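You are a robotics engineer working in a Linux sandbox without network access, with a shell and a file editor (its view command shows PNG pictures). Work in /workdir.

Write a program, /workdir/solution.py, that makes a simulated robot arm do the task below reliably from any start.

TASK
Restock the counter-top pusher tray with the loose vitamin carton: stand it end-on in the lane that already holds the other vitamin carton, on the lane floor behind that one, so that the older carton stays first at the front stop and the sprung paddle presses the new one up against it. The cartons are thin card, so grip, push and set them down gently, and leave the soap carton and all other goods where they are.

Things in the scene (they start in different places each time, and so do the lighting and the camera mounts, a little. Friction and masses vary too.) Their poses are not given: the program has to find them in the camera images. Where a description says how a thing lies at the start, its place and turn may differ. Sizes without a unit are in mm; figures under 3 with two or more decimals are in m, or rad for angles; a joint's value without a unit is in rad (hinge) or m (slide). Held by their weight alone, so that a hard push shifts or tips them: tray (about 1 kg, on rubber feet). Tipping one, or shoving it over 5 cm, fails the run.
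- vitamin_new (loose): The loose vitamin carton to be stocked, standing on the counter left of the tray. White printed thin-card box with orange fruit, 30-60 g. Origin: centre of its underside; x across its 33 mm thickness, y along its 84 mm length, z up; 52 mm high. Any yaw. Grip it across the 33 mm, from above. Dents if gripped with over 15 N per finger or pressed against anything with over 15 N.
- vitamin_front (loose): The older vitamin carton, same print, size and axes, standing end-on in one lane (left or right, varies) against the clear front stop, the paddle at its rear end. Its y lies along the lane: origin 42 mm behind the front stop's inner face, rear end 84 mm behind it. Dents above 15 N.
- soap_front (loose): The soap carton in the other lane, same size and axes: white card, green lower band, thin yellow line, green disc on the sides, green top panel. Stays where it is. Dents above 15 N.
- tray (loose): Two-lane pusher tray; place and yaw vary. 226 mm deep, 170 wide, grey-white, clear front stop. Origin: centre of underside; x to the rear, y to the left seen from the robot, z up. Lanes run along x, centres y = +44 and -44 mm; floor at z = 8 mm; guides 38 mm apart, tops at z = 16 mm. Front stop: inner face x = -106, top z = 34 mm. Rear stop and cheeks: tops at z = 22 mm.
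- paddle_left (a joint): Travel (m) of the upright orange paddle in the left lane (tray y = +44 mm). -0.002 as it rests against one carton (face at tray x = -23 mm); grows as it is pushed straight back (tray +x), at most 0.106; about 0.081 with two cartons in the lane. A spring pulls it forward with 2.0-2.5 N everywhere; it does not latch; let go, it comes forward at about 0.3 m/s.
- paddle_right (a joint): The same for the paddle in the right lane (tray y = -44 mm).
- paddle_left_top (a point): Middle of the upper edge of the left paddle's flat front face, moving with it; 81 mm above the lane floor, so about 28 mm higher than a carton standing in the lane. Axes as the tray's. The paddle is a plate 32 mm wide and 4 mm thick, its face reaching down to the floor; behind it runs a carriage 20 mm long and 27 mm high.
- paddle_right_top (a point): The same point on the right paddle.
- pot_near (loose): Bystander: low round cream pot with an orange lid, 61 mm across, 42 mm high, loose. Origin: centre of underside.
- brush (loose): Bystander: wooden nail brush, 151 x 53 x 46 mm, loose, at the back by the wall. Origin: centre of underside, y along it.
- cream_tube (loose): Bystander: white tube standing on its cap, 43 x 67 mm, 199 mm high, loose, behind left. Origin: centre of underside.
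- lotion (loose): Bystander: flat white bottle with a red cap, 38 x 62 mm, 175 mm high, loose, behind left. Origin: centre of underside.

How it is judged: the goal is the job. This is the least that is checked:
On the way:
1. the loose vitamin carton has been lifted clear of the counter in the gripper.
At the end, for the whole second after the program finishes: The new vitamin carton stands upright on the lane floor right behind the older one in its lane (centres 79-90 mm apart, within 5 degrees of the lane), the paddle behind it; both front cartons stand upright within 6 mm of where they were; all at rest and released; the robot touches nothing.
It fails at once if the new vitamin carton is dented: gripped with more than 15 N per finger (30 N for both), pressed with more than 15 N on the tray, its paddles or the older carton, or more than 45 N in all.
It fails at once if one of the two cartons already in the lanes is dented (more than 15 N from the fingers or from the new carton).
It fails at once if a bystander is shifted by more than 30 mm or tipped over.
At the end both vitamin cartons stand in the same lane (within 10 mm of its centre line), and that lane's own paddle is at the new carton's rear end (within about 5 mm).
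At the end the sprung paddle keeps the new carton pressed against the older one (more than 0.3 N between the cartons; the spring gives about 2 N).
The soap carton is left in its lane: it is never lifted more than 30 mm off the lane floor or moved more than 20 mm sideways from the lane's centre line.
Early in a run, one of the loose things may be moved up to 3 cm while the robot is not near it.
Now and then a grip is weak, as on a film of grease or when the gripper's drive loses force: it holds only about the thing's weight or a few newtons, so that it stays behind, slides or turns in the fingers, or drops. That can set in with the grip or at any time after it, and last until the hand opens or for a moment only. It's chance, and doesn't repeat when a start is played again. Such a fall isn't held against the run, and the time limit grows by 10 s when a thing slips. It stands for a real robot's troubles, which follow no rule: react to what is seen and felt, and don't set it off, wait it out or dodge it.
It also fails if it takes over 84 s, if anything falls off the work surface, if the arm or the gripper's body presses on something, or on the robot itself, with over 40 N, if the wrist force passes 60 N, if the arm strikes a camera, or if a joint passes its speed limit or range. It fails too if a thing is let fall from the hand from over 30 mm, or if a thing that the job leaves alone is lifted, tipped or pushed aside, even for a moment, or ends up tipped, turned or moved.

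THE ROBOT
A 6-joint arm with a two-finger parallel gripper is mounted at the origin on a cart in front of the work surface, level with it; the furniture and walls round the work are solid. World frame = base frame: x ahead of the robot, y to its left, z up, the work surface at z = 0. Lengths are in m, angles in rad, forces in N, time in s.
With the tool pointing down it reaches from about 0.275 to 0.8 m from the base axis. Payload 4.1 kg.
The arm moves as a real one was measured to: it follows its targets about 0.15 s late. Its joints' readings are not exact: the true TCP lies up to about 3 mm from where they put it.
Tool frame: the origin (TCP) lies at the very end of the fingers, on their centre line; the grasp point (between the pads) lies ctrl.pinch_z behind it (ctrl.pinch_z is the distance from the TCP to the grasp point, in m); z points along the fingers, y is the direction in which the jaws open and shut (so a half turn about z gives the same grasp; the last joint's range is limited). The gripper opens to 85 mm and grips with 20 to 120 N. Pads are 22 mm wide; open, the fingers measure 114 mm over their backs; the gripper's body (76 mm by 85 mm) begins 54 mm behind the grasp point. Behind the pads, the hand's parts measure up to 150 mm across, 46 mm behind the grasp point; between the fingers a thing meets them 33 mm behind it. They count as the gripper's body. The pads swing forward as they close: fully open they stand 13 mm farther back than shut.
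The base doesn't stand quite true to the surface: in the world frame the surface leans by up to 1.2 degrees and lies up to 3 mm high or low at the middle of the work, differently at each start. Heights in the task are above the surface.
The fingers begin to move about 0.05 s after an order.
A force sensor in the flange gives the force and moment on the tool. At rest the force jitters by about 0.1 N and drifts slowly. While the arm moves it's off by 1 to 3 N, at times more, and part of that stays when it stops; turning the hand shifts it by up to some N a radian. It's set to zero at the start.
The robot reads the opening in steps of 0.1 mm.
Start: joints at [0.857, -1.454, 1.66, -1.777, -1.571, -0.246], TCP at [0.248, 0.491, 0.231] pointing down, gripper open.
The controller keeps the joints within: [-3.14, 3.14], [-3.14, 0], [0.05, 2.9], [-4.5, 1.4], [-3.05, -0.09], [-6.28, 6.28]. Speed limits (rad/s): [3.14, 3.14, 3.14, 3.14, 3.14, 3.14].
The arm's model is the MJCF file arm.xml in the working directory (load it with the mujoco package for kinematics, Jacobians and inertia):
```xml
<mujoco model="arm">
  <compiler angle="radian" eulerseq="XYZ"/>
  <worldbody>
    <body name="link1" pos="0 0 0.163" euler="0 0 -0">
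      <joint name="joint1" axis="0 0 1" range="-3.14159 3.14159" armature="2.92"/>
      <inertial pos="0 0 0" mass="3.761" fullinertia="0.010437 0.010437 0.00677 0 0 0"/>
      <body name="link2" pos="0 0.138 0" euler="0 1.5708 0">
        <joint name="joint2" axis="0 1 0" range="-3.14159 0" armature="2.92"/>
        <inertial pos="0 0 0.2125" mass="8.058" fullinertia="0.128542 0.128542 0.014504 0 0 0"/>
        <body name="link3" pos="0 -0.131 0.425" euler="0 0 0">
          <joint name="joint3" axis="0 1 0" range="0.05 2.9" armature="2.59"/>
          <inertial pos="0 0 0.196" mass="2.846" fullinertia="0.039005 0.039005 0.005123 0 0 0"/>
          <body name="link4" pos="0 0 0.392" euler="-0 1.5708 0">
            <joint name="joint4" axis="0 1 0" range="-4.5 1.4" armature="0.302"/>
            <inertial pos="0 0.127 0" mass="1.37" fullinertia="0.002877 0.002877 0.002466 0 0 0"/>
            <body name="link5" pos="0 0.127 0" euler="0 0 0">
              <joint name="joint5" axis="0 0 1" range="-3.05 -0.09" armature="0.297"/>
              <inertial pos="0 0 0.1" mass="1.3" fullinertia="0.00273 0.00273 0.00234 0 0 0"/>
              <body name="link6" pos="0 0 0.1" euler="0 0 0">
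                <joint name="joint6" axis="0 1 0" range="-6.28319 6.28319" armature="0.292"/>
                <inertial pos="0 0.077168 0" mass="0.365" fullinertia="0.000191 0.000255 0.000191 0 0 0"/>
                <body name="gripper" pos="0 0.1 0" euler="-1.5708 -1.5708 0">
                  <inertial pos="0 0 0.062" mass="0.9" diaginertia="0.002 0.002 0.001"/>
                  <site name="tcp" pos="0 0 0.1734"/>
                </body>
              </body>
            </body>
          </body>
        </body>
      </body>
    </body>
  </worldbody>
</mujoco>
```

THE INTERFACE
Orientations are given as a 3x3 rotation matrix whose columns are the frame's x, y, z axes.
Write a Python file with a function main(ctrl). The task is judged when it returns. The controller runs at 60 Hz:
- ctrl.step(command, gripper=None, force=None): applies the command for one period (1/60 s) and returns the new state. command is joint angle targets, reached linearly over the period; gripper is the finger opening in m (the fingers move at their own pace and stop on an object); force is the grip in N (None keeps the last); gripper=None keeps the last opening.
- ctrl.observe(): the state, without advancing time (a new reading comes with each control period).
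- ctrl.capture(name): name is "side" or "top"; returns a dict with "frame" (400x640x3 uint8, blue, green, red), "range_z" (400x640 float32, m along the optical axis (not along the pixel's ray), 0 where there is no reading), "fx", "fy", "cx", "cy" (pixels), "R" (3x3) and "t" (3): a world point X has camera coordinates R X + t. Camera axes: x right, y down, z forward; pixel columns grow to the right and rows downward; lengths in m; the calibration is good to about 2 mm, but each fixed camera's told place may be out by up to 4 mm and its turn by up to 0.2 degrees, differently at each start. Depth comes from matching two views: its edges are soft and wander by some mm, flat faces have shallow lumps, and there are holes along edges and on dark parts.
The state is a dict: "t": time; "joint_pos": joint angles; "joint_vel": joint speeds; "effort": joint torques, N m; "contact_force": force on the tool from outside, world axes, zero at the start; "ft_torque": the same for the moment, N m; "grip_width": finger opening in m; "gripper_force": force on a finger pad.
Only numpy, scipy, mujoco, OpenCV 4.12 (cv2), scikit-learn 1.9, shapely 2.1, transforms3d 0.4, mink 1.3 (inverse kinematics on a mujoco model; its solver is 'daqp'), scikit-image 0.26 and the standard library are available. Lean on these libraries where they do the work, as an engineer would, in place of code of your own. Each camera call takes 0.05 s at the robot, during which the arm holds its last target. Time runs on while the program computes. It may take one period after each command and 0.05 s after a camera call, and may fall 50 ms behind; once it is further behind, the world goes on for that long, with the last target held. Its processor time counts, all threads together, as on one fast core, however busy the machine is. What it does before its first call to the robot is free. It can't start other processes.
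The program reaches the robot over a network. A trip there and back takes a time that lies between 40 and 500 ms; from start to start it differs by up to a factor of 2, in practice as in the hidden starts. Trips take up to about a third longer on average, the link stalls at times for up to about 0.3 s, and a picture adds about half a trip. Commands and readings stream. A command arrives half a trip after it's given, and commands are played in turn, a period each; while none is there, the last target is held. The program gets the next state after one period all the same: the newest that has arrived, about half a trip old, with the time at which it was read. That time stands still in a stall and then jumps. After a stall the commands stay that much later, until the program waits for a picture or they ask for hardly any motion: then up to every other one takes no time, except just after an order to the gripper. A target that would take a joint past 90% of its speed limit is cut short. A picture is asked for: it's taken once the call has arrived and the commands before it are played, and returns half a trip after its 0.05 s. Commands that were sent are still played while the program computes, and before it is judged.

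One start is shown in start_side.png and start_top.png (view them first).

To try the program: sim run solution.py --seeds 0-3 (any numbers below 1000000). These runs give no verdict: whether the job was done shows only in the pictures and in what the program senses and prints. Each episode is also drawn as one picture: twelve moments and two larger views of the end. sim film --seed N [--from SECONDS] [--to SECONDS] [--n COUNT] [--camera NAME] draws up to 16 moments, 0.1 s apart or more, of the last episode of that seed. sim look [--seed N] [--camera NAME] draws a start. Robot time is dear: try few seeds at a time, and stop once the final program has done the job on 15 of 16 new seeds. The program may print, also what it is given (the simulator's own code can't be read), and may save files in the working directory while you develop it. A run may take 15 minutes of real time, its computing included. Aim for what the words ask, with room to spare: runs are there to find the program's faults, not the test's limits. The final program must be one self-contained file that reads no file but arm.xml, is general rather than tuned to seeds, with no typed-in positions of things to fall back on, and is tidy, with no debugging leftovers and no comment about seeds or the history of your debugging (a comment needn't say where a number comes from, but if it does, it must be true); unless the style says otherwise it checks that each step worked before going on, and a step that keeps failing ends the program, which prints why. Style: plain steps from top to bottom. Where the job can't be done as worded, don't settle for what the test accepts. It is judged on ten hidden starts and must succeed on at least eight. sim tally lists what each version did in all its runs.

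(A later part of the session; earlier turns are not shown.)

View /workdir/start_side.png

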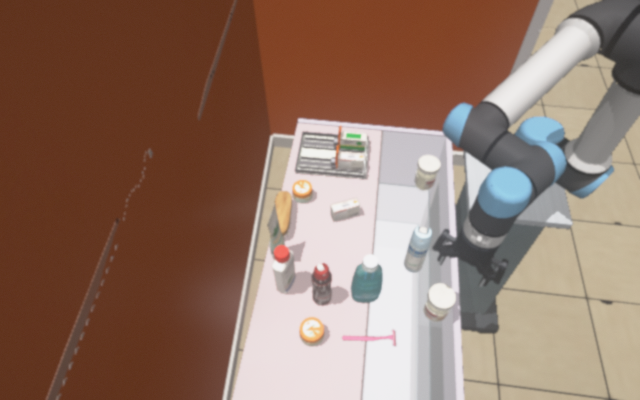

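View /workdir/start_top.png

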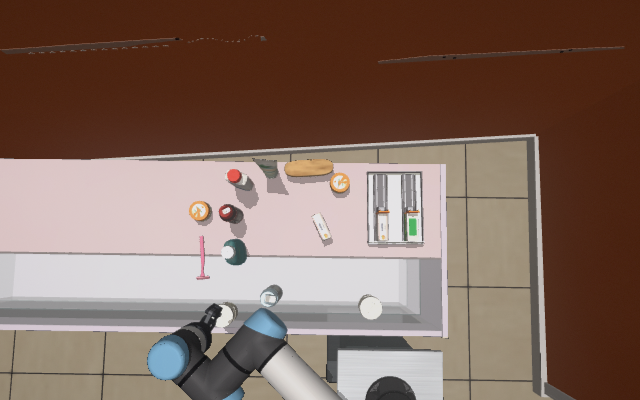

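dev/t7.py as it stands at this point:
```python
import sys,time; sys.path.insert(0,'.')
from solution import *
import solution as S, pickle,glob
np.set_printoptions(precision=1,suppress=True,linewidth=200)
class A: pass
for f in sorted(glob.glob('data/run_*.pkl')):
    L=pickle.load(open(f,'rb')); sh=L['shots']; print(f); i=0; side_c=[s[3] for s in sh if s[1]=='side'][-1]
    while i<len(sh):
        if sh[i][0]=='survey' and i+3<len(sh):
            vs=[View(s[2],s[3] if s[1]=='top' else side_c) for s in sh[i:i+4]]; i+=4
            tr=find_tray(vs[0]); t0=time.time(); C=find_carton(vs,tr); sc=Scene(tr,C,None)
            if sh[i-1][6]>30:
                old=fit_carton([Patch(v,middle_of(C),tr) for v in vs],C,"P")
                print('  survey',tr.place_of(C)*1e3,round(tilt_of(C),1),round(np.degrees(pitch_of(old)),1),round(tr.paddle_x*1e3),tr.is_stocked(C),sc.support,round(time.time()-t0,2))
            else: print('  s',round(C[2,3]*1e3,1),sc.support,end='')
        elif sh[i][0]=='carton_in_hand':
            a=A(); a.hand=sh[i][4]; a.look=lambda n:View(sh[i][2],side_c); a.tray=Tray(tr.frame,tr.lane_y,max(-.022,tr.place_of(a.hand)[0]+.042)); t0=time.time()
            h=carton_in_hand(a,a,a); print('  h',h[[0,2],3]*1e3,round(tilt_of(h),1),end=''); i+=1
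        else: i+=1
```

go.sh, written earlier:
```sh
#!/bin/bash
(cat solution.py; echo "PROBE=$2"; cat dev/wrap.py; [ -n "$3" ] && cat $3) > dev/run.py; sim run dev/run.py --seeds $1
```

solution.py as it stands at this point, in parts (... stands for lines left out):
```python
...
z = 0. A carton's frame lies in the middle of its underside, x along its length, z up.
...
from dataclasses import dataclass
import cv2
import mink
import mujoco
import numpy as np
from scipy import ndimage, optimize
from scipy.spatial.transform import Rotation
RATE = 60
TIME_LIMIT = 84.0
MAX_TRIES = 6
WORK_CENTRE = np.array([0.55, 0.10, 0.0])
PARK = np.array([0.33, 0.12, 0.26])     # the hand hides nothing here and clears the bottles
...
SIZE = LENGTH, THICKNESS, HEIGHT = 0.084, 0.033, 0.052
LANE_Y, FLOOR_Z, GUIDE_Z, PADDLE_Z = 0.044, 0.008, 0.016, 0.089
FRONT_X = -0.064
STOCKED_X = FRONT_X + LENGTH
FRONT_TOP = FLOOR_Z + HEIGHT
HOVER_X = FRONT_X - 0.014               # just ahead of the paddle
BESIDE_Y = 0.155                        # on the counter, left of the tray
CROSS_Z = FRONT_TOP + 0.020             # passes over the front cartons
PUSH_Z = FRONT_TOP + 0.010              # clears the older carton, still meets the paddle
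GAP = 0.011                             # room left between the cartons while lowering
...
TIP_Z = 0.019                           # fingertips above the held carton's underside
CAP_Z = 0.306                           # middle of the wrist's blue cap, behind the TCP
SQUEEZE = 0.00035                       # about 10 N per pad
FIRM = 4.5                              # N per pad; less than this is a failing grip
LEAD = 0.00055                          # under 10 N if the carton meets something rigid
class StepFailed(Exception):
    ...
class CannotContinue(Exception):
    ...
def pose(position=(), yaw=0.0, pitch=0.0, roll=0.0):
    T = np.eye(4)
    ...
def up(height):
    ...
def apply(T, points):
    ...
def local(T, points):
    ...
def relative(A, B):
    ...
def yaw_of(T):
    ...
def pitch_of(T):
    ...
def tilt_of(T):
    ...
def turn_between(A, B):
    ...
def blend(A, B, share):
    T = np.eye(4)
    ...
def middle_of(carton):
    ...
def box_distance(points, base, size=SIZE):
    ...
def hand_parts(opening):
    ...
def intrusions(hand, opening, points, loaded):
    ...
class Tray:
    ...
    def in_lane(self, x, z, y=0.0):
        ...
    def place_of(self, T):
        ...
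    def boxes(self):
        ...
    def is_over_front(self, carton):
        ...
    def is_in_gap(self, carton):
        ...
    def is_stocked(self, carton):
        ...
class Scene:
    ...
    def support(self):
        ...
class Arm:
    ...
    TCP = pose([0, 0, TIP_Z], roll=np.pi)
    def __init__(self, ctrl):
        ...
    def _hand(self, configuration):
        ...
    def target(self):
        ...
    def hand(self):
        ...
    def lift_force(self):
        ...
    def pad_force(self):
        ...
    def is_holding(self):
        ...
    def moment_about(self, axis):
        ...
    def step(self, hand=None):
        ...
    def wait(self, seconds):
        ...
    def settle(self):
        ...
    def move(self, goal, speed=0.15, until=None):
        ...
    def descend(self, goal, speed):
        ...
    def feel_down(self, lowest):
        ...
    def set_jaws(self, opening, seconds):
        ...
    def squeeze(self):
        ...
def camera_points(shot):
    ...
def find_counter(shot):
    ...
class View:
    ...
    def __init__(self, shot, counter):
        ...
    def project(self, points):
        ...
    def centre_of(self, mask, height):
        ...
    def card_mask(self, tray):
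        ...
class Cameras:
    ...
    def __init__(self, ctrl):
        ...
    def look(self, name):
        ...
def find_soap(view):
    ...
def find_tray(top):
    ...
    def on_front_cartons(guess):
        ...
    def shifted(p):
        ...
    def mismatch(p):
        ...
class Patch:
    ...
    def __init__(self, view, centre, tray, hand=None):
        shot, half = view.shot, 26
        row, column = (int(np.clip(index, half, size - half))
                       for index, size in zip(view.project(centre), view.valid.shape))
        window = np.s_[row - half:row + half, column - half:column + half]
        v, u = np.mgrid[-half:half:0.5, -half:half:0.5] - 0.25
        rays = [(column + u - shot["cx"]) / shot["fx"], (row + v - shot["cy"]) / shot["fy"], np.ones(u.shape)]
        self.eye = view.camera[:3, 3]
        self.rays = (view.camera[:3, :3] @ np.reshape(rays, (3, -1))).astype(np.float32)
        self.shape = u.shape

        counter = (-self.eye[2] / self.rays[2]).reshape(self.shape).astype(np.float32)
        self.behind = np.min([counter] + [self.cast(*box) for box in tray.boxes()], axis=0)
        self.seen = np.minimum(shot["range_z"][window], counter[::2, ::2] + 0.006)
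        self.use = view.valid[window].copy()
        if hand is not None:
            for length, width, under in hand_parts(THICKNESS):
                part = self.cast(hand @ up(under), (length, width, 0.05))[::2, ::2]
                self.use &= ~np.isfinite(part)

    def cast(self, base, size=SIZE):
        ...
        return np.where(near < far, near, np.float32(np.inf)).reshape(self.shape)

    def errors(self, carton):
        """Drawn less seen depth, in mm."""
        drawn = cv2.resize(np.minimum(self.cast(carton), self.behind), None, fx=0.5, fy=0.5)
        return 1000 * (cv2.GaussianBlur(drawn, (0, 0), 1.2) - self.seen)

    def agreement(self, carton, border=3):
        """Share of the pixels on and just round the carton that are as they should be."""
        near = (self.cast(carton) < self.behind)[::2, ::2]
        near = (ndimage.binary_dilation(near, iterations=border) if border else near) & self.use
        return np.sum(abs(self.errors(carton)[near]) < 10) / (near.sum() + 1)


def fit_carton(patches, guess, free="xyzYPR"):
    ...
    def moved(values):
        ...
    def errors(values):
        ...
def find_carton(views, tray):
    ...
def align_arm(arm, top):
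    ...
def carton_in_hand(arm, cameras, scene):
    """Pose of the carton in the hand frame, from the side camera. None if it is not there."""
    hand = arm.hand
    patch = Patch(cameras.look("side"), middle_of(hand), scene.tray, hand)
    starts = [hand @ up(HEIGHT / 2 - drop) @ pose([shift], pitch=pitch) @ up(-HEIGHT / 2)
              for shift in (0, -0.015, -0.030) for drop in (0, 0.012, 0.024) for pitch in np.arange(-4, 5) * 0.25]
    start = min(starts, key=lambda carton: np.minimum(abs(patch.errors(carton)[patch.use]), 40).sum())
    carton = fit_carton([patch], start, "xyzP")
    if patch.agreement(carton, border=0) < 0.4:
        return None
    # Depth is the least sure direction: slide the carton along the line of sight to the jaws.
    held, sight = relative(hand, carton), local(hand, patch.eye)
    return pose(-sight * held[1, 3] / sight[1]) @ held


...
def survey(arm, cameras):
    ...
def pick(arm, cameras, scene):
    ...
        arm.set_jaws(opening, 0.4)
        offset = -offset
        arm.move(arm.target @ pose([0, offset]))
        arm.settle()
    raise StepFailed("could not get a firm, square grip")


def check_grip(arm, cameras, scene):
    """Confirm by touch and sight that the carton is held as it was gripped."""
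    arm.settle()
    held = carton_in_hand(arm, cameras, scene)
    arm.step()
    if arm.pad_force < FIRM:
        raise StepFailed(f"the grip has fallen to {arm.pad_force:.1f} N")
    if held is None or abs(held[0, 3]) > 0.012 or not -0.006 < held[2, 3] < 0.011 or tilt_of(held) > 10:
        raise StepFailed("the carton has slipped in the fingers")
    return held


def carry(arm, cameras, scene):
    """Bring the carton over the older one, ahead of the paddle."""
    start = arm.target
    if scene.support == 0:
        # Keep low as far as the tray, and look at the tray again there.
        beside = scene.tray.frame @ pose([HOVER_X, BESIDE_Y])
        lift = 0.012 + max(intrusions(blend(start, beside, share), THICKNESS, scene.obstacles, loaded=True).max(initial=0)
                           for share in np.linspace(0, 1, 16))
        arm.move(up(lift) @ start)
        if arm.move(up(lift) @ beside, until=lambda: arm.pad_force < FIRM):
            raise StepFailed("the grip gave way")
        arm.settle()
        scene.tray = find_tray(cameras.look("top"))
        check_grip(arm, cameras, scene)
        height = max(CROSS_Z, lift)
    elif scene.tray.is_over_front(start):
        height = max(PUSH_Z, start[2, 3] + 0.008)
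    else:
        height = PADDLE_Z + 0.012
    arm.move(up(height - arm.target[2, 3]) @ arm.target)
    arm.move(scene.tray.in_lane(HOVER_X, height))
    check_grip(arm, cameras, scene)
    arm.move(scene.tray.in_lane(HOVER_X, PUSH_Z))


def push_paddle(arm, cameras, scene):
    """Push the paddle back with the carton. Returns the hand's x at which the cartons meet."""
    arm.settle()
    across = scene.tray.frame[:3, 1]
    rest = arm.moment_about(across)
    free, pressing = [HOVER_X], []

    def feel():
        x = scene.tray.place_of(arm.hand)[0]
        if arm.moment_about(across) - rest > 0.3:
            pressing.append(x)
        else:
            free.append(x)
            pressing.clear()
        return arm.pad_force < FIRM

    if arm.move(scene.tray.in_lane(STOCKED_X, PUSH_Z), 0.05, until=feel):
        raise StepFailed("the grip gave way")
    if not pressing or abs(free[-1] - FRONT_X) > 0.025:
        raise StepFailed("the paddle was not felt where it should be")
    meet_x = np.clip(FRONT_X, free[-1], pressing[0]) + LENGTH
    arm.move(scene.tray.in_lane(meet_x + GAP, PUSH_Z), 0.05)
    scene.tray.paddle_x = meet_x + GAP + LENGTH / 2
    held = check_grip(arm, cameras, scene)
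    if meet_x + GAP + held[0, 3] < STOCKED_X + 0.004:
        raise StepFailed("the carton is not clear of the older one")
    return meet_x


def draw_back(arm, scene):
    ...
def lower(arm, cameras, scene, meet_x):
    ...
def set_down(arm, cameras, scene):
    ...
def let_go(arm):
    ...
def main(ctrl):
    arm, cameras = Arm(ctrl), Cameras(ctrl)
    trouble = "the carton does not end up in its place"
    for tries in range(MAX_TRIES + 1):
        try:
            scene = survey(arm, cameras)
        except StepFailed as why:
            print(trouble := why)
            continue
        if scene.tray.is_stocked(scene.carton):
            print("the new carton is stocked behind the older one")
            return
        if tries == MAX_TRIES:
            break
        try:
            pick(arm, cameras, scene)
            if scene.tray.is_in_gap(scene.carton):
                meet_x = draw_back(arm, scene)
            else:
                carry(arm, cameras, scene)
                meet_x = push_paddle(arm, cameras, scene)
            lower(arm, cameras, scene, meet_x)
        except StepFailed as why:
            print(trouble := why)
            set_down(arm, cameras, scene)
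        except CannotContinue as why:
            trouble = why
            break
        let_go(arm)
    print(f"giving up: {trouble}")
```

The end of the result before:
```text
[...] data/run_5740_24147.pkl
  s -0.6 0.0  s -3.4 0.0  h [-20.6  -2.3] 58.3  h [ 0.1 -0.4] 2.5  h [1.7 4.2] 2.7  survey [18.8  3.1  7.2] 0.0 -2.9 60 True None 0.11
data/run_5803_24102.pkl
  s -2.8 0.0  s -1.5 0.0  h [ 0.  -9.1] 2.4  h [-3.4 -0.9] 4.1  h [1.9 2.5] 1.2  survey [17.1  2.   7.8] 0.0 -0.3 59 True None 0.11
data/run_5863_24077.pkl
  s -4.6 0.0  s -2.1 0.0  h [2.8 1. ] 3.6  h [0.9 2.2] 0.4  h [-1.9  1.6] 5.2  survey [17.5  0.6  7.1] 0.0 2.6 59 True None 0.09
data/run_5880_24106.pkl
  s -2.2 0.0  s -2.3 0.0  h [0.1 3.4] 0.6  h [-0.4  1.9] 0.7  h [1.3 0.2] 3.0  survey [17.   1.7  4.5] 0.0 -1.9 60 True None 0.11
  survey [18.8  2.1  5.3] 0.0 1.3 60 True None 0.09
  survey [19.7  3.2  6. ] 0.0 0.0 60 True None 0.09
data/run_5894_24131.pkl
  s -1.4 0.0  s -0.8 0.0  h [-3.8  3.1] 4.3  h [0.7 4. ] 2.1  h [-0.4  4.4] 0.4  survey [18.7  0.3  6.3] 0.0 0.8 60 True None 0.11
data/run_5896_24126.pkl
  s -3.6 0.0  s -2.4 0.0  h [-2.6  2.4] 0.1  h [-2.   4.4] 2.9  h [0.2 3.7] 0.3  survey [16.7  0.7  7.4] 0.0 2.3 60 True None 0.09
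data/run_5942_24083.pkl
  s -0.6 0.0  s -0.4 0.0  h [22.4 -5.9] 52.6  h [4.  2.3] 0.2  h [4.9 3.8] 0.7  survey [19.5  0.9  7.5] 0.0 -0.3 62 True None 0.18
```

```bash
cd /workdir; cat > dev/t8.py <<'E'
import sys,time; sys.path.insert(0,'.')
from solution import *
import solution as S, pickle,glob
cols=[]
for f in ['5740','5803','5942','5896','5592','5652']:
    L=pickle.load(open(glob.glob(f'data/run_{f}*')[0],'rb')); sh=L['shots']; side_c=[s[3] for s in sh if s[1]=='side'][-1]
    tr=find_tray(View(sh[0][2],sh[0][3]))
    for s in [s for s in sh if s[0]=='carton_in_hand'][0:3:2]:
        v=View(s[2],side_c); hand=s[4]; tr.paddle_x=max(-.022,tr.place_of(hand)[0]+.042); p=Patch(v,middle_of(hand),tr,hand); r,c=[int(a) for a in v.project(middle_of(hand))]
        e=p.errors(hand); ev=cv2.applyColorMap(np.clip(128+e*3,0,255).astype(np.uint8),cv2.COLORMAP_JET); ev[~p.use]=0
        cols.append(cv2.resize(np.vstack([s[2]['frame'][r-26:r+26,c-26:c+26],ev]),None,fx=6,fy=6,interpolation=0))
cv2.imwrite('pics/v.png',np.vstack([np.hstack(cols[0::2]),np.hstack(cols[1::2])]))
E
python dev/t8.py
```

View /workdir/pics/v.png

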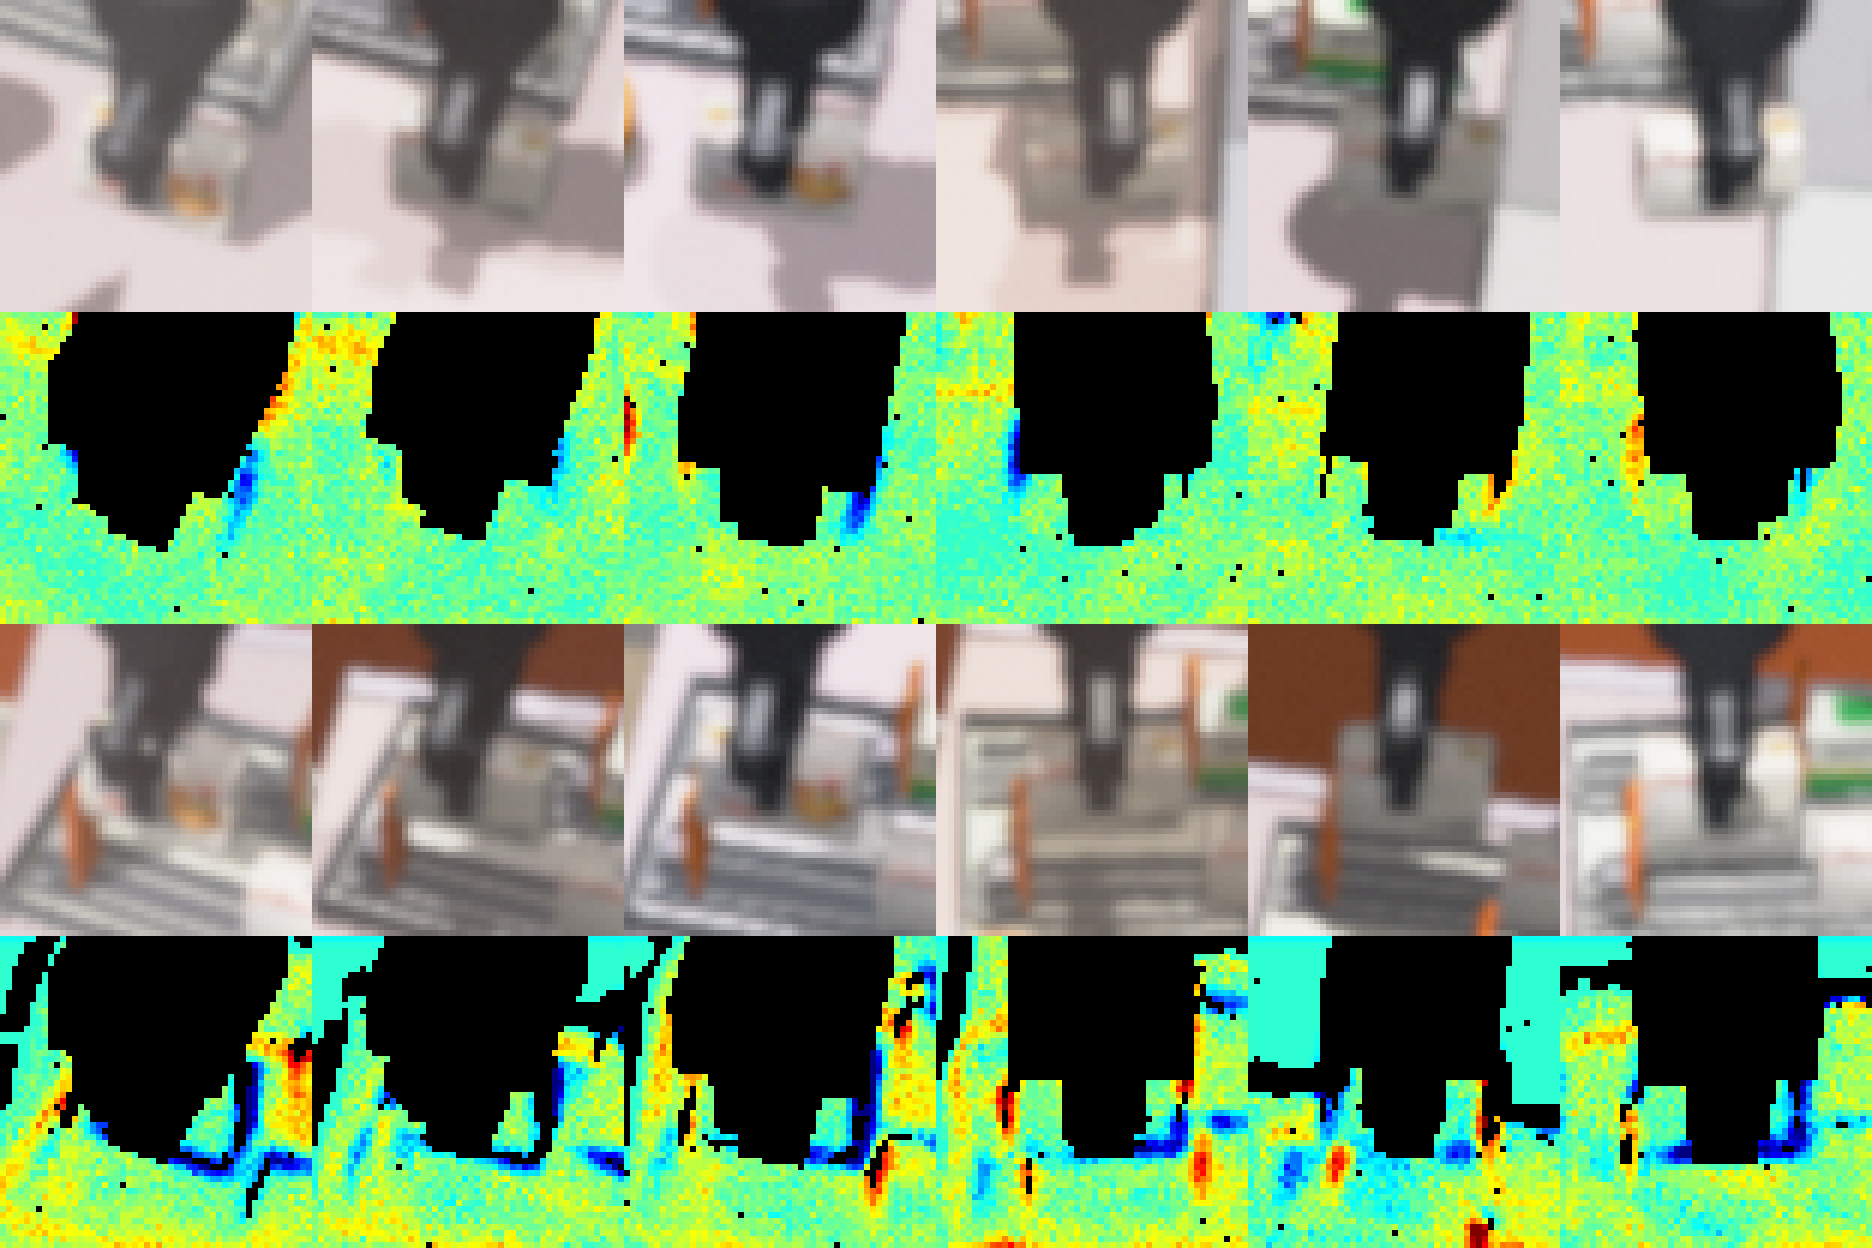

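```bash
cd /workdir; python - <<'E'
s=open('solution.py').read()
def between(a,b,new):
    global s
    i=s.index(a); j=s.index(b,i); s=s[:i]+new+s[j:]
between("            for length, width, under in hand_parts(THICKNESS):","    def cast(",'''            x, y, z = np.moveaxis(local(hand, view.points[window]), -1, 0)
            on_hand = (z > 0.066) | ((z > TIP_Z - 0.005) & ((abs(x) < 0.013) | (abs(y) > 0.030)))
            self.use &= ~ndimage.binary_dilation(on_hand & self.use)

''')
s=s.replace('''    start = min(starts, key=lambda carton: np.minimum(abs(patch.errors(carton)[patch.use]), 40).sum())
    carton = fit_carton([patch], start, "xyzP")
''','''    carton = fit_carton([patch], min(starts, key=patch.misfit), "xyzP")
''').replace('''    def agreement(self''','''    def misfit(self, carton):
        return np.minimum(abs(self.errors(carton)[self.use]), 40).sum()

    def agreement(self''')
open('solution.py','w').write(s)
E
python dev/t7.py | cut -c1-150; python dev/t8.py
```

View /workdir/pics/v.png

```text
data/run_5576_24145.pkl
  s 0.2 0.0  s 0.3 0.0  h [-1.7 -1.8] 2.6  h [ 3.5 -1.9] 0.3  h [ 4.1 -1.2] 1.7  survey [18.9  0.5  5.8] 0.0 -1.4 61 True None 0.17
data/run_5592_23986.pkl
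  s -1.6 0.0  s -2.3 0.0  h [-1.9  1.1] 2.4  h [-5.9 -1.9] 8.6  h [-3.5  1.8] 1.9  survey [17.3  1.2  8.9] 0.0 1.5 61 True None 0.08
data/run_5652_23988.pkl
  s -1.0 0.0  s -0.2 0.0  h [2.2 0.3] 0.4  h [4.5 1. ] 0.2  h [3.  4.7] 1.2  survey [18.1  3.1  9.1] 0.0 0.0 60 True None 0.1
data/run_5668_23988.pkl
  s -0.3 0.0  s -2.1 0.0  h [-1.6  2. ] 0.4  h [-0.5 -1.8] 3.6  h [-1.4 -0. ] 0.5  survey [16.3  1.5  5. ] 0.0 1.7 59 True None 0.1
data/run_5735_23990.pkl
  s -0.7 0.0  s -2.2 0.0  h [-0.7  0.7] 4.9  h [ 0.6 -0.3] 4.2  h [1.8 2.7] 2.5  survey [17.8  1.4  6.1] 0.0 -0.5 62 True None 0.11
data/run_5740_24147.pkl
  s -0.6 0.0  s -3.4 0.0  h [4.  3.7] 8.3  h [0.6 2.1] 2.6  h [3.1 4.6] 0.3  survey [18.8  3.1  7.2] 0.0 -2.9 60 True None 0.1
data/run_5803_24102.pkl
  s -2.8 0.0  s -1.5 0.0  h [2.3 0.9] 2.6  h [-1.8  0.4] 0.1  h [-1.5  3.5] 5.0  survey [17.1  2.   7.8] 0.0 -0.3 59 True None 0.1
data/run_5863_24077.pkl
  s -4.6 0.0  s -2.1 0.0  h [3.4 3.2] 3.5  h [1.3 2.9] 1.0  h [-1.2  1.9] 4.5  survey [17.5  0.6  7.1] 0.0 2.6 59 True None 0.08
data/run_5880_24106.pkl
  s -2.2 0.0  s -2.3 0.0  h [-0.2  0.7] 0.3  h [-0.1  1.9] 0.3  h [1.8 0.2] 0.2  survey [17.   1.7  4.5] 0.0 -1.9 60 True None 0.1
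  survey [18.8  2.1  5.3] 0.0 1.3 60 True None 0.09
  survey [19.7  3.2  6. ] 0.0 0.0 60 True None 0.08
data/run_5894_24131.pkl
  s -1.4 0.0  s -0.8 0.0  h [-0.8  0.1] 1.5  h [-0.3  2.6] 0.2  h [-1.8  4.4] 1.3  survey [18.7  0.3  6.3] 0.0 0.8 60 True None 0.1
data/run_5896_24126.pkl
  s -3.6 0.0  s -2.4 0.0  h [-3.3 -1.2] 4.4  h [-1.5  0.7] 1.3  h [0.6 2.6] 0.7  survey [16.7  0.7  7.4] 0.0 2.3 60 True None 0.08
data/run_5942_24083.pkl
  s -0.6 0.0  s -0.4 0.0  h [ 5.9 -0. ] 2.0  h [ 3.1 -1.1] 1.8  h [3.8 4.7] 1.7  survey [19.5  0.9  7.5] 0.0 -0.3 62 True None 0.17
```

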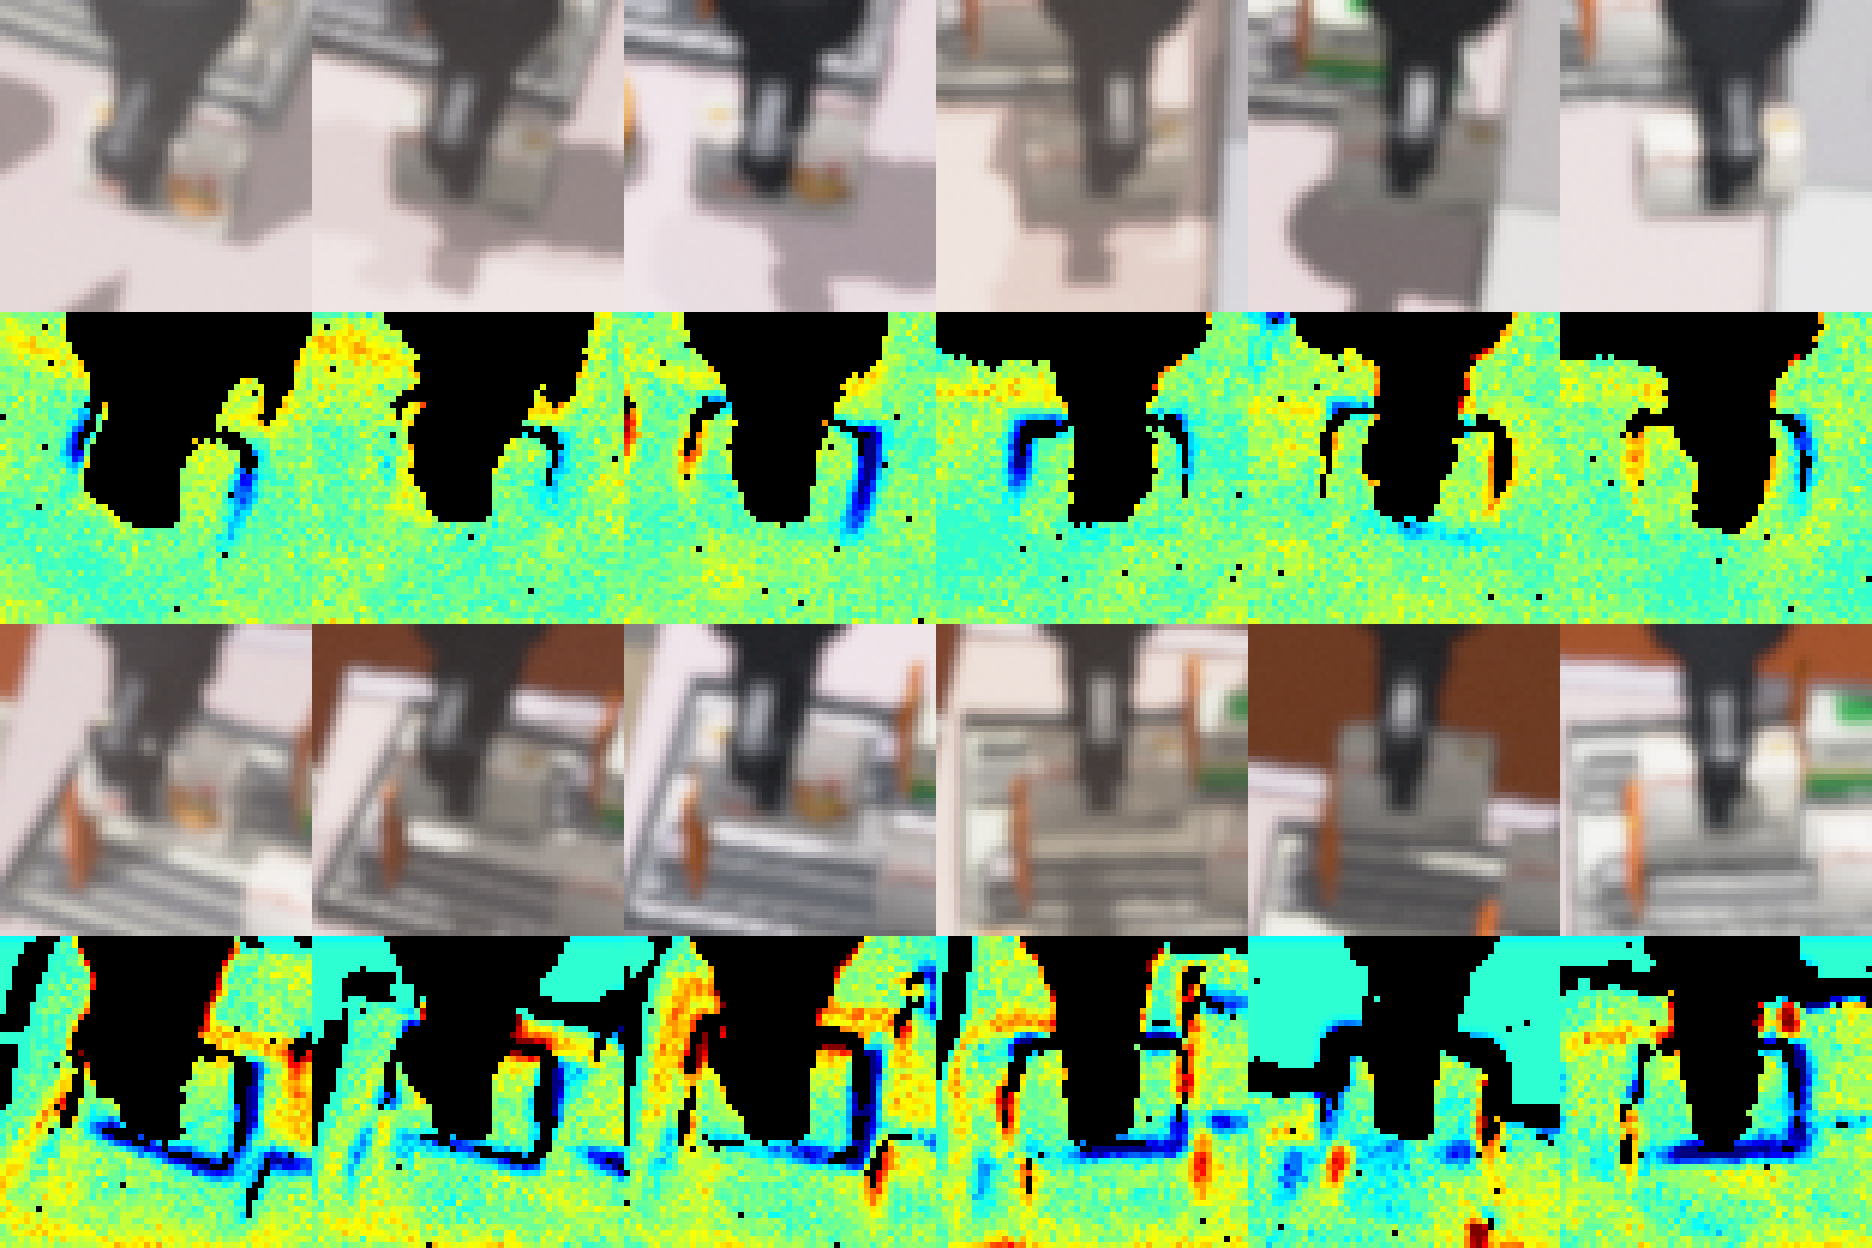

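```bash
cd /workdir; python - <<'E'
s=open('solution.py').read()
def between(a,b,new):
    global s
    i=s.index(a); j=s.index(b,i); s=s[:i]+new+s[j:]
between("def check_grip(","def carry(",'''def check_grip(arm, cameras, scene):
    """Confirm by touch and sight that the carton is held as it was gripped."""
    arm.settle()
    for _ in range(2):
        if arm.pad_force < FIRM:
            raise StepFailed(f"the grip has fallen to {arm.pad_force:.1f} N")
        held = carton_in_hand(arm, cameras, scene)
        if held is not None and abs(held[0, 3]) < 0.012 and -0.005 < held[2, 3] < 0.009 and tilt_of(held) < 8:
            return held
    raise StepFailed("the carton has slipped in the fingers")


''')
open('solution.py','w').write(s)
E
cat > dev/inj.py <<'E'

import os as _os
CASES=eval(open('dev/cases.txt').read())
for _k in range(100):
    try: _os.close(_os.open(f'dev/lock/{_k}',_os.O_CREAT|_os.O_EXCL)); break
    except FileExistsError: pass
CASE=CASES[_k%len(CASES)]; print('CASE',CASE)
class _C:
    def __init__(s,c): s.c=c; s.n=0; s.on=0; s.done=False; s.capture=c.capture; s.observe=c.observe; s.hist=[0]*12
    def step(s,q,g,f):
        tag,cond,extra,dur=CASE; a=_A[0]; e=0
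        if not s.done and extra:
            if not s.on and _tag[0]==tag:
                tr=[x for x in _L['ev'] if x[0]=='survey'][-1][2].tray; x,y,z=tr.place_of(a.target)*1e3
                if eval(cond): s.on=1; print(_t(),'INJECT',x.round(),y.round(),z.round())
            if s.on:
                s.on+=1; e=extra*1e-3
                if s.on>dur*60 or g>.034: s.done=True
        st=dict(s.c.step(q,max(g,.0326+e) if e else g,f))
        if e and st['gripper_force']<.15 : st['grip_width']=g
        return st
if CASE[0]=='offset':
    _al2=align_arm
    def align_arm(arm,top):
        _al2(arm,top)
        if _tag[0]=='lower': arm.counter=arm.counter@pose([0,CASE[1]*1e-3])
_m2=main
def main(ctrl): _m2(_C(ctrl))
E
cat > dev/cases.txt <<'E'
[('carry','z>11 and y<230',2,99),('carry','z>75 and y<90',2,99),('carry','z>75 and y<90',.42,99),('push_paddle','x>-20',.42,99),
('push_paddle','x>10',1,.12),('lower','z<45',.42,99),('lower','z<58',1,.12),('offset',4,0,0)]
E
rm -rf dev/lock; mkdir dev/lock; mkdir -p data/r1; mv data/run_* data/r1; dev/go.sh 12-19 0 dev/inj.py | grep -v -e align -e drawn
```

```text
seed 12: ran (29.06 s, 0.75 s of it while the program computed)
  peaks (forces smoothed over 0.04 s; joint_speed as a share of its limit): {'wrist_N': 1.72, 'joint_speed': 0.49}
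  printed:
    CASE ('carry', 'z>75 and y<90', 2, 99)
    [  2.2] survey tray [587.2  30.1   0. ] yaw -9.7 tilt 0.0 lane 0.044 pad -23 carton [483.9 199.8  -1.5] yaw 31.8 tilt 0.0 inlane [-130.3  106.    -1.5]
    [  5.8] pick RAISED
    the carton has moved
    [  6.3] set_down pad max 0.0 end 0.0 dF [0.5 0.2 0.3]
    [  8.5] survey tray [587.1  30.1   0. ] yaw -9.7 tilt 0.0 lane 0.044 pad -23 carton [470.  208.2  -2.6] yaw 31.5 tilt 0.0 inlane [-145.3  112.    -2.6]
    [ 18.1] pick pad max 9.5 end 9.5 dF [1.4 0.9 1.6] open 32.63
    [ 20.2] carton_in_hand [-0.1  0.   0. ] yaw 0.0 tilt 1.6 pad 9.5
    [ 21.4] INJECT -78.0 86.0 80.0
    [ 22.4] carry RAISED
    the grip has fallen to 0.0 N
    [ 22.4] set_down pad max 0.0 end 0.0 dF [0. 0. 0.]
    [ 25.8] survey tray [587.1  30.    0. ] yaw -9.7 tilt 0.0 lane 0.044 pad -23 carton [540.2 215.1  19.3] yaw -2.4 tilt 101.1 inlane [-77.4 130.5  19.3]
    [ 25.8] pick RAISED
    giving up: the new carton has fallen over and cannot be gripped from above
    data/run_5872_24350.pkl
seed 13: ran (51.28 s, 1.17 s of it while the program computed)
  peaks (forces smoothed over 0.04 s; joint_speed as a share of its limit): {'wrist_N': 3.05, 'joint_speed': 0.53}
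  printed:
    CASE ('push_paddle', 'x>-20', 0.42, 99)
    [  2.1] survey RAISED
    the new carton is not to be seen
    [  4.2] survey tray [593.   -0.6   0. ] yaw 6.6 tilt 0.0 lane 0.044 pad -22 carton [524.1 178.1  -1. ] yaw -19.7 tilt 0.0 inlane [-48.  141.5  -1. ]
    [ 12.3] pick pad max 9.2 end 9.2 dF [1.1 1.5 1.1] open 32.63
    [ 14.0] carton_in_hand [-2.4  0.   0.9] yaw 0.0 tilt 1.0 pad 9.2
    [ 16.0] carton_in_hand [-1.   0.   0.9] yaw -0.0 tilt 0.9 pad 9.2
    [ 16.5] carry [592.8  -0.7   0. ] yaw 6.6 tilt 0.0pad max 9.2 end 9.2 dF [2.6 2.6 3.2]
    [ 17.9] INJECT -20.0 0.0 70.0
    [ 18.2] push_paddle RAISED
    the grip gave way
    [ 18.6] set_down pad max 0.3 end 0.0 dF [1.4 1.9 1.1]
    [ 22.4] survey tray [592.6  -0.7   0. ] yaw 6.6 tilt 0.0 lane 0.044 pad -21 carton [503.7  32.8  61. ] yaw 7.6 tilt 0.0 inlane [-84.5  -0.5  61. ]
    regripping: 9.5 N at 33.0 mm
    regripping: 9.3 N at 33.0 mm
    regripping: 9.2 N at 33.0 mm
    [ 46.1] pick RAISED
    could not get a firm, square grip
    [ 46.1] set_down pad max 0.0 end 0.0 dF [0. 0. 0.]
    [ 48.5] survey tray [592.9  -0.6   0. ] yaw 6.6 tilt 0.0 lane 0.044 pad -21 carton [487.5  32.7  63.6] yaw 3.0 tilt 49.1 inlane [-100.8    1.2   63.6]
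    [ 48.5] pick RAISED
    giving up: the new carton has fallen over and cannot be gripped from above
    data/run_5928_24373.pkl
seed 14: ran (68.33 s, 0.96 s of it while the program computed)
  peaks (forces smoothed over 0.04 s; joint_speed as a share of its limit): {'wrist_N': 7.89, 'joint_speed': 0.67}
  printed:
    CASE ('carry', 'z>75 and y<90', 0.42, 99)
    [  2.2] survey tray [589.8 -32.4   0. ] yaw 10.4 tilt 0.0 lane 0.044 pad -23 carton [544.3 239.   -0.6] yaw -76.7 tilt 0.0 inlane [  4.4 231.1  -0.6]
    [  6.3] pick RAISED
    the carton has moved
    [  6.9] set_down pad max 0.0 end 0.0 dF [0.6 1.1 0.4]
    [  9.5] survey tray [590.  -32.3   0. ] yaw 10.3 tilt 0.0 lane 0.044 pad -24 carton [565.5 233.7  -0.2] yaw -75.8 tilt 0.0 inlane [ 23.6 222.1  -0.2]
    [ 19.9] pick pad max 9.6 end 9.6 dF [1.  0.7 1.5] open 32.63
    [ 22.8] carton_in_hand [-4.5  0.   1. ] yaw -0.0 tilt 0.7 pad 9.6
    [ 24.0] INJECT -77.0 88.0 80.0
    [ 25.1] carry RAISED
    the grip has fallen to 1.5 N
    [ 25.1] carton_in_hand [-3.2  0.   0.1] yaw -0.0 tilt 3.8 pad 1.5
    [ 26.8] set_down pad max 1.5 end 0.0 dF [1.2 1.5 1.1]
    [ 30.7] survey tray [589.8 -32.3   0. ] yaw 10.3 tilt 0.0 lane 0.044 pad -23 carton [518.1  -1.4  59.1] yaw 11.4 tilt 0.0 inlane [-64.9  -0.8  59.1]
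    [ 43.2] pick pad max 9.4 end 9.4 dF [0.8 0.6 1.7] open 32.73
    [ 44.2] carton_in_hand [-0.3  0.  -1.1] yaw -0.0 tilt 1.4 pad 9.3
    [ 44.9] carry [589.8 -32.3   0. ] yaw 10.3 tilt 0.0pad max 9.4 end 9.3 dF [1.5 1.2 2.7]
    [ 47.7] carton_in_hand [-0.2  0.   0.2] yaw -0.0 tilt 0.1 pad 9.2
    [ 47.7] push_paddle meet 20.1 pad max 9.3 end 9.2 dF [4.5 2.  1.6]
    [ 60.9] lower [21.6 -0.   8.1] pad max 9.8 end 9.4 dF [2.2 1.  8.1]
    [ 64.8] survey tray [589.9 -32.2   0. ] yaw 10.4 tilt 0.0 lane 0.044 pad 58 carton [596.6  15.3   6.6] yaw 10.4 tilt 0.0 inlane [15.2  1.6  6.6]
    the new carton is stocked behind the older one
    data/run_5898_24380.pkl
seed 15: ran (59.14 s, 0.76 s of it while the program computed)
  peaks (forces smoothed over 0.04 s; joint_speed as a share of its limit): {'wrist_N': 7.12, 'joint_speed': 0.67}
  printed:
    CASE ('carry', 'z>11 and y<230', 2, 99)
    [  2.1] survey tray [587.7 -26.    0. ] yaw 11.5 tilt 0.0 lane 0.044 pad -21 carton [497.2 282.8  -0.1] yaw -54.5 tilt 0.0 inlane [-27.1 276.6  -0.1]
    [  5.6] pick RAISED
    the carton has moved
    [  6.1] set_down pad max 0.0 end 0.0 dF [0.5 0.7 0.6]
    [  8.7] survey tray [587.7 -25.9   0. ] yaw 11.5 tilt 0.0 lane 0.044 pad -21 carton [516.1 299.7  -1.8] yaw -53.4 tilt 0.0 inlane [ -5.3 289.3  -1.8]
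    [ 17.9] pick pad max 9.5 end 9.5 dF [1.1 0.9 0.9] open 32.63
    [ 18.6] INJECT -26.0 227.0 12.0
    [ 18.9] carry RAISED
    the grip gave way
    [ 19.6] set_down pad max 0.3 end 0.0 dF [1.9 2.5 1.5]
    [ 23.1] survey tray [587.7 -26.    0. ] yaw 11.5 tilt 0.0 lane 0.044 pad -21 carton [491.3 166.   -1.1] yaw -6.4 tilt 0.0 inlane [-56.1 163.4  -1.1]
    [ 32.0] pick pad max 9.4 end 9.4 dF [0.7 0.7 1.1] open 32.63
    [ 33.8] carton_in_hand [ 0.2  0.  -2.6] yaw 0.0 tilt 3.2 pad 9.4
    [ 36.0] carton_in_hand [ 0.4  0.  -0.2] yaw 0.0 tilt 0.4 pad 9.4
    [ 36.6] carry [587.8 -26.1   0. ] yaw 11.6 tilt 0.0pad max 9.4 end 9.4 dF [1.4 3.6 4. ]
    [ 39.8] carton_in_hand [1.6 0.  3.2] yaw -0.0 tilt 2.3 pad 9.4
    [ 39.8] push_paddle meet 20.1 pad max 9.5 end 9.4 dF [3.9 2.5 1.7]
    [ 52.3] lower [21.6  0.   7. ] pad max 10.3 end 9.4 dF [1.6 1.9 7.2]
    [ 56.1] survey tray [587.6 -25.9   0. ] yaw 11.6 tilt 0.0 lane 0.044 pad 63 carton [598.6  21.5   7.4] yaw 11.6 tilt 0.0 inlane [20.3  0.2  7.4]
    the new carton is stocked behind the older one
    data/run_5877_24381.pkl
seed 16: ran (5.0 s, 0.36 s of it while the program computed)
  peaks (forces smoothed over 0.04 s; joint_speed as a share of its limit): {'wrist_N': 1.14, 'joint_speed': 0.37}
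  printed:
    CASE ('push_paddle', 'x>10', 1, 0.12)
    [  2.1] survey tray [574.5  12.1   0. ] yaw -4.4 tilt 0.0 lane -0.044 pad -22 carton [572.7 287.6  12.9] yaw 39.2 tilt 82.0 inlane [-22.7 318.6  12.9]
    [  2.1] pick RAISED
    giving up: the new carton has fallen over and cannot be gripped from above
    data/run_5745_24358.pkl
seed 17: ran (48.75 s, 0.56 s of it while the program computed)
  peaks (forces smoothed over 0.04 s; joint_speed as a share of its limit): {'wrist_N': 4.04, 'joint_speed': 0.37}
  printed:
    CASE ('lower', 'z<45', 0.42, 99)
    [  2.2] survey tray [584.9  -7.6   0. ] yaw -10.9 tilt 0.0 lane 0.044 pad -20 carton [501.7 346.4  -1.2] yaw -5.2 tilt 0.0 inlane [-148.9  287.8   -1.2]
    [  5.9] pick RAISED
    the carton has moved
    [  6.7] set_down pad max 0.0 end 0.0 dF [0.4 0.5 0.5]
    [  9.2] survey tray [584.8  -7.7   0. ] yaw -10.8 tilt 0.0 lane 0.044 pad -20 carton [500.6 329.1  -2.3] yaw -5.9 tilt 0.0 inlane [-146.   270.9   -2.3]
    [ 18.8] pick pad max 9.1 end 9.1 dF [0.8 0.7 1.1] open 32.63
    [ 21.2] carton_in_hand [1.5 0.  4.2] yaw 0.0 tilt 0.6 pad 9.1
    [ 23.4] carton_in_hand [1.3 0.  3.8] yaw -0.0 tilt 3.1 pad 9.1
    [ 24.1] carry [584.8  -7.7   0. ] yaw -10.8 tilt 0.0pad max 9.1 end 9.1 dF [2.6 2.6 3.7]
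    [ 27.3] carton_in_hand [-0.8  0.  -0.3] yaw 0.0 tilt 1.6 pad 9.1
    [ 27.3] push_paddle meet 20.6 pad max 9.2 end 9.1 dF [4.5 1.2 1.8]
    [ 28.7] INJECT 33.0 -1.0 44.0
    [ 41.5] lower [22.1  0.   6.1] pad max 9.3 end 3.0 dF [6.5 1.5 5.2]
    [ 45.4] survey tray [584.6  -7.7   0. ] yaw -10.9 tilt 0.0 lane 0.044 pad 63 carton [613.6  34.5   6.3] yaw -10.9 tilt 0.0 inlane [20.5  2.9  6.3]
    the new carton is stocked behind the older one
    data/run_5849_24403.pkl
seed 18: ran (11.8 s, 0.44 s of it while the program computed)
  peaks (forces smoothed over 0.04 s; joint_speed as a share of its limit): {'wrist_N': 1.24, 'joint_speed': 0.37}
  printed:
    CASE ('lower', 'z<58', 1, 0.12)
    [  2.1] survey tray [581.6 -42.5   0. ] yaw -11.9 tilt 0.0 lane 0.044 pad -24 carton [605.6 333.1  -5.2] yaw 50.8 tilt 0.0 inlane [-54.  328.5  -5.2]
    [  5.9] pick RAISED
    the carton has moved
    [  6.3] set_down pad max 0.0 end 0.0 dF [0.5 0.5 1.3]
    [  8.9] survey tray [581.6 -42.6   0. ] yaw -11.9 tilt 0.0 lane 0.044 pad -24 carton [587.3 332.9   7.6] yaw 54.0 tilt 87.0 inlane [-71.9 324.6   7.6]
    [  8.9] pick RAISED
    giving up: the new carton has fallen over and cannot be gripped from above
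    data/run_5816_24389.pkl
seed 19: stopped at 84.00 s: out of time (84.0 s, 0.6 s of it while the program computed)
  peaks (forces smoothed over 0.04 s; joint_speed as a share of its limit): {'wrist_N': 7.33, 'joint_speed': 0.42}
  printed:
    CASE ('offset', 4, 0, 0)
    [  2.2] survey tray [577.9   6.8   0. ] yaw -12.6 tilt 0.0 lane 0.044 pad -22 carton [514.9 261.9  -2.8] yaw 36.5 tilt 0.0 inlane [-117.2  191.2   -2.8]
    [  6.0] pick RAISED
    the carton has moved
    [  6.6] set_down pad max 0.0 end 0.0 dF [0.6 0.5 0.8]
    [  8.9] survey tray [577.9   6.8   0. ] yaw -12.6 tilt 0.0 lane 0.044 pad -22 carton [533.3 274.   -3. ] yaw 37.0 tilt 0.0 inlane [-101.7  207.1   -3. ]
    [ 19.3] pick pad max 9.2 end 9.2 dF [1.4 0.6 1.9] open 32.63
    [ 21.6] carton_in_hand [ 3.   0.  -2.6] yaw 0.0 tilt 3.9 pad 9.2
    [ 23.9] carton_in_hand [-3.2  0.  -0.8] yaw 0.0 tilt 0.7 pad 9.2
    [ 24.6] carry [577.9   6.8   0. ] yaw -12.5 tilt 0.0pad max 9.2 end 9.2 dF [2.6 2.9 3.8]
    [ 28.0] carton_in_hand [1.  0.  1.2] yaw 0.0 tilt 0.9 pad 9.2
    [ 28.0] push_paddle meet 21.1 pad max 9.3 end 9.2 dF [4.1 1.4 1.9]
    the carton met a guide at 14.7 mm; trying beside it
    the carton met a guide at 14.8 mm; trying beside it
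    the carton met a guide at 14.7 mm; trying beside it
    the carton met a guide at 14.8 mm; trying beside it
    [ 58.6] lower [22.6 -5.   7.1] pad max 10.1 end 9.3 dF [2.1 1.5 7.3]
    [ 62.5] survey tray [577.8   6.9   0. ] yaw -12.6 tilt 0.0 lane 0.044 pad 59 carton [604.6  48.3   8.7] yaw -12.6 tilt 7.6 inlane [17.1  2.2  8.7]
    regripping: 1.0 N at 34.3 mm
    data/run_5779_24449.pkl
8 run
```

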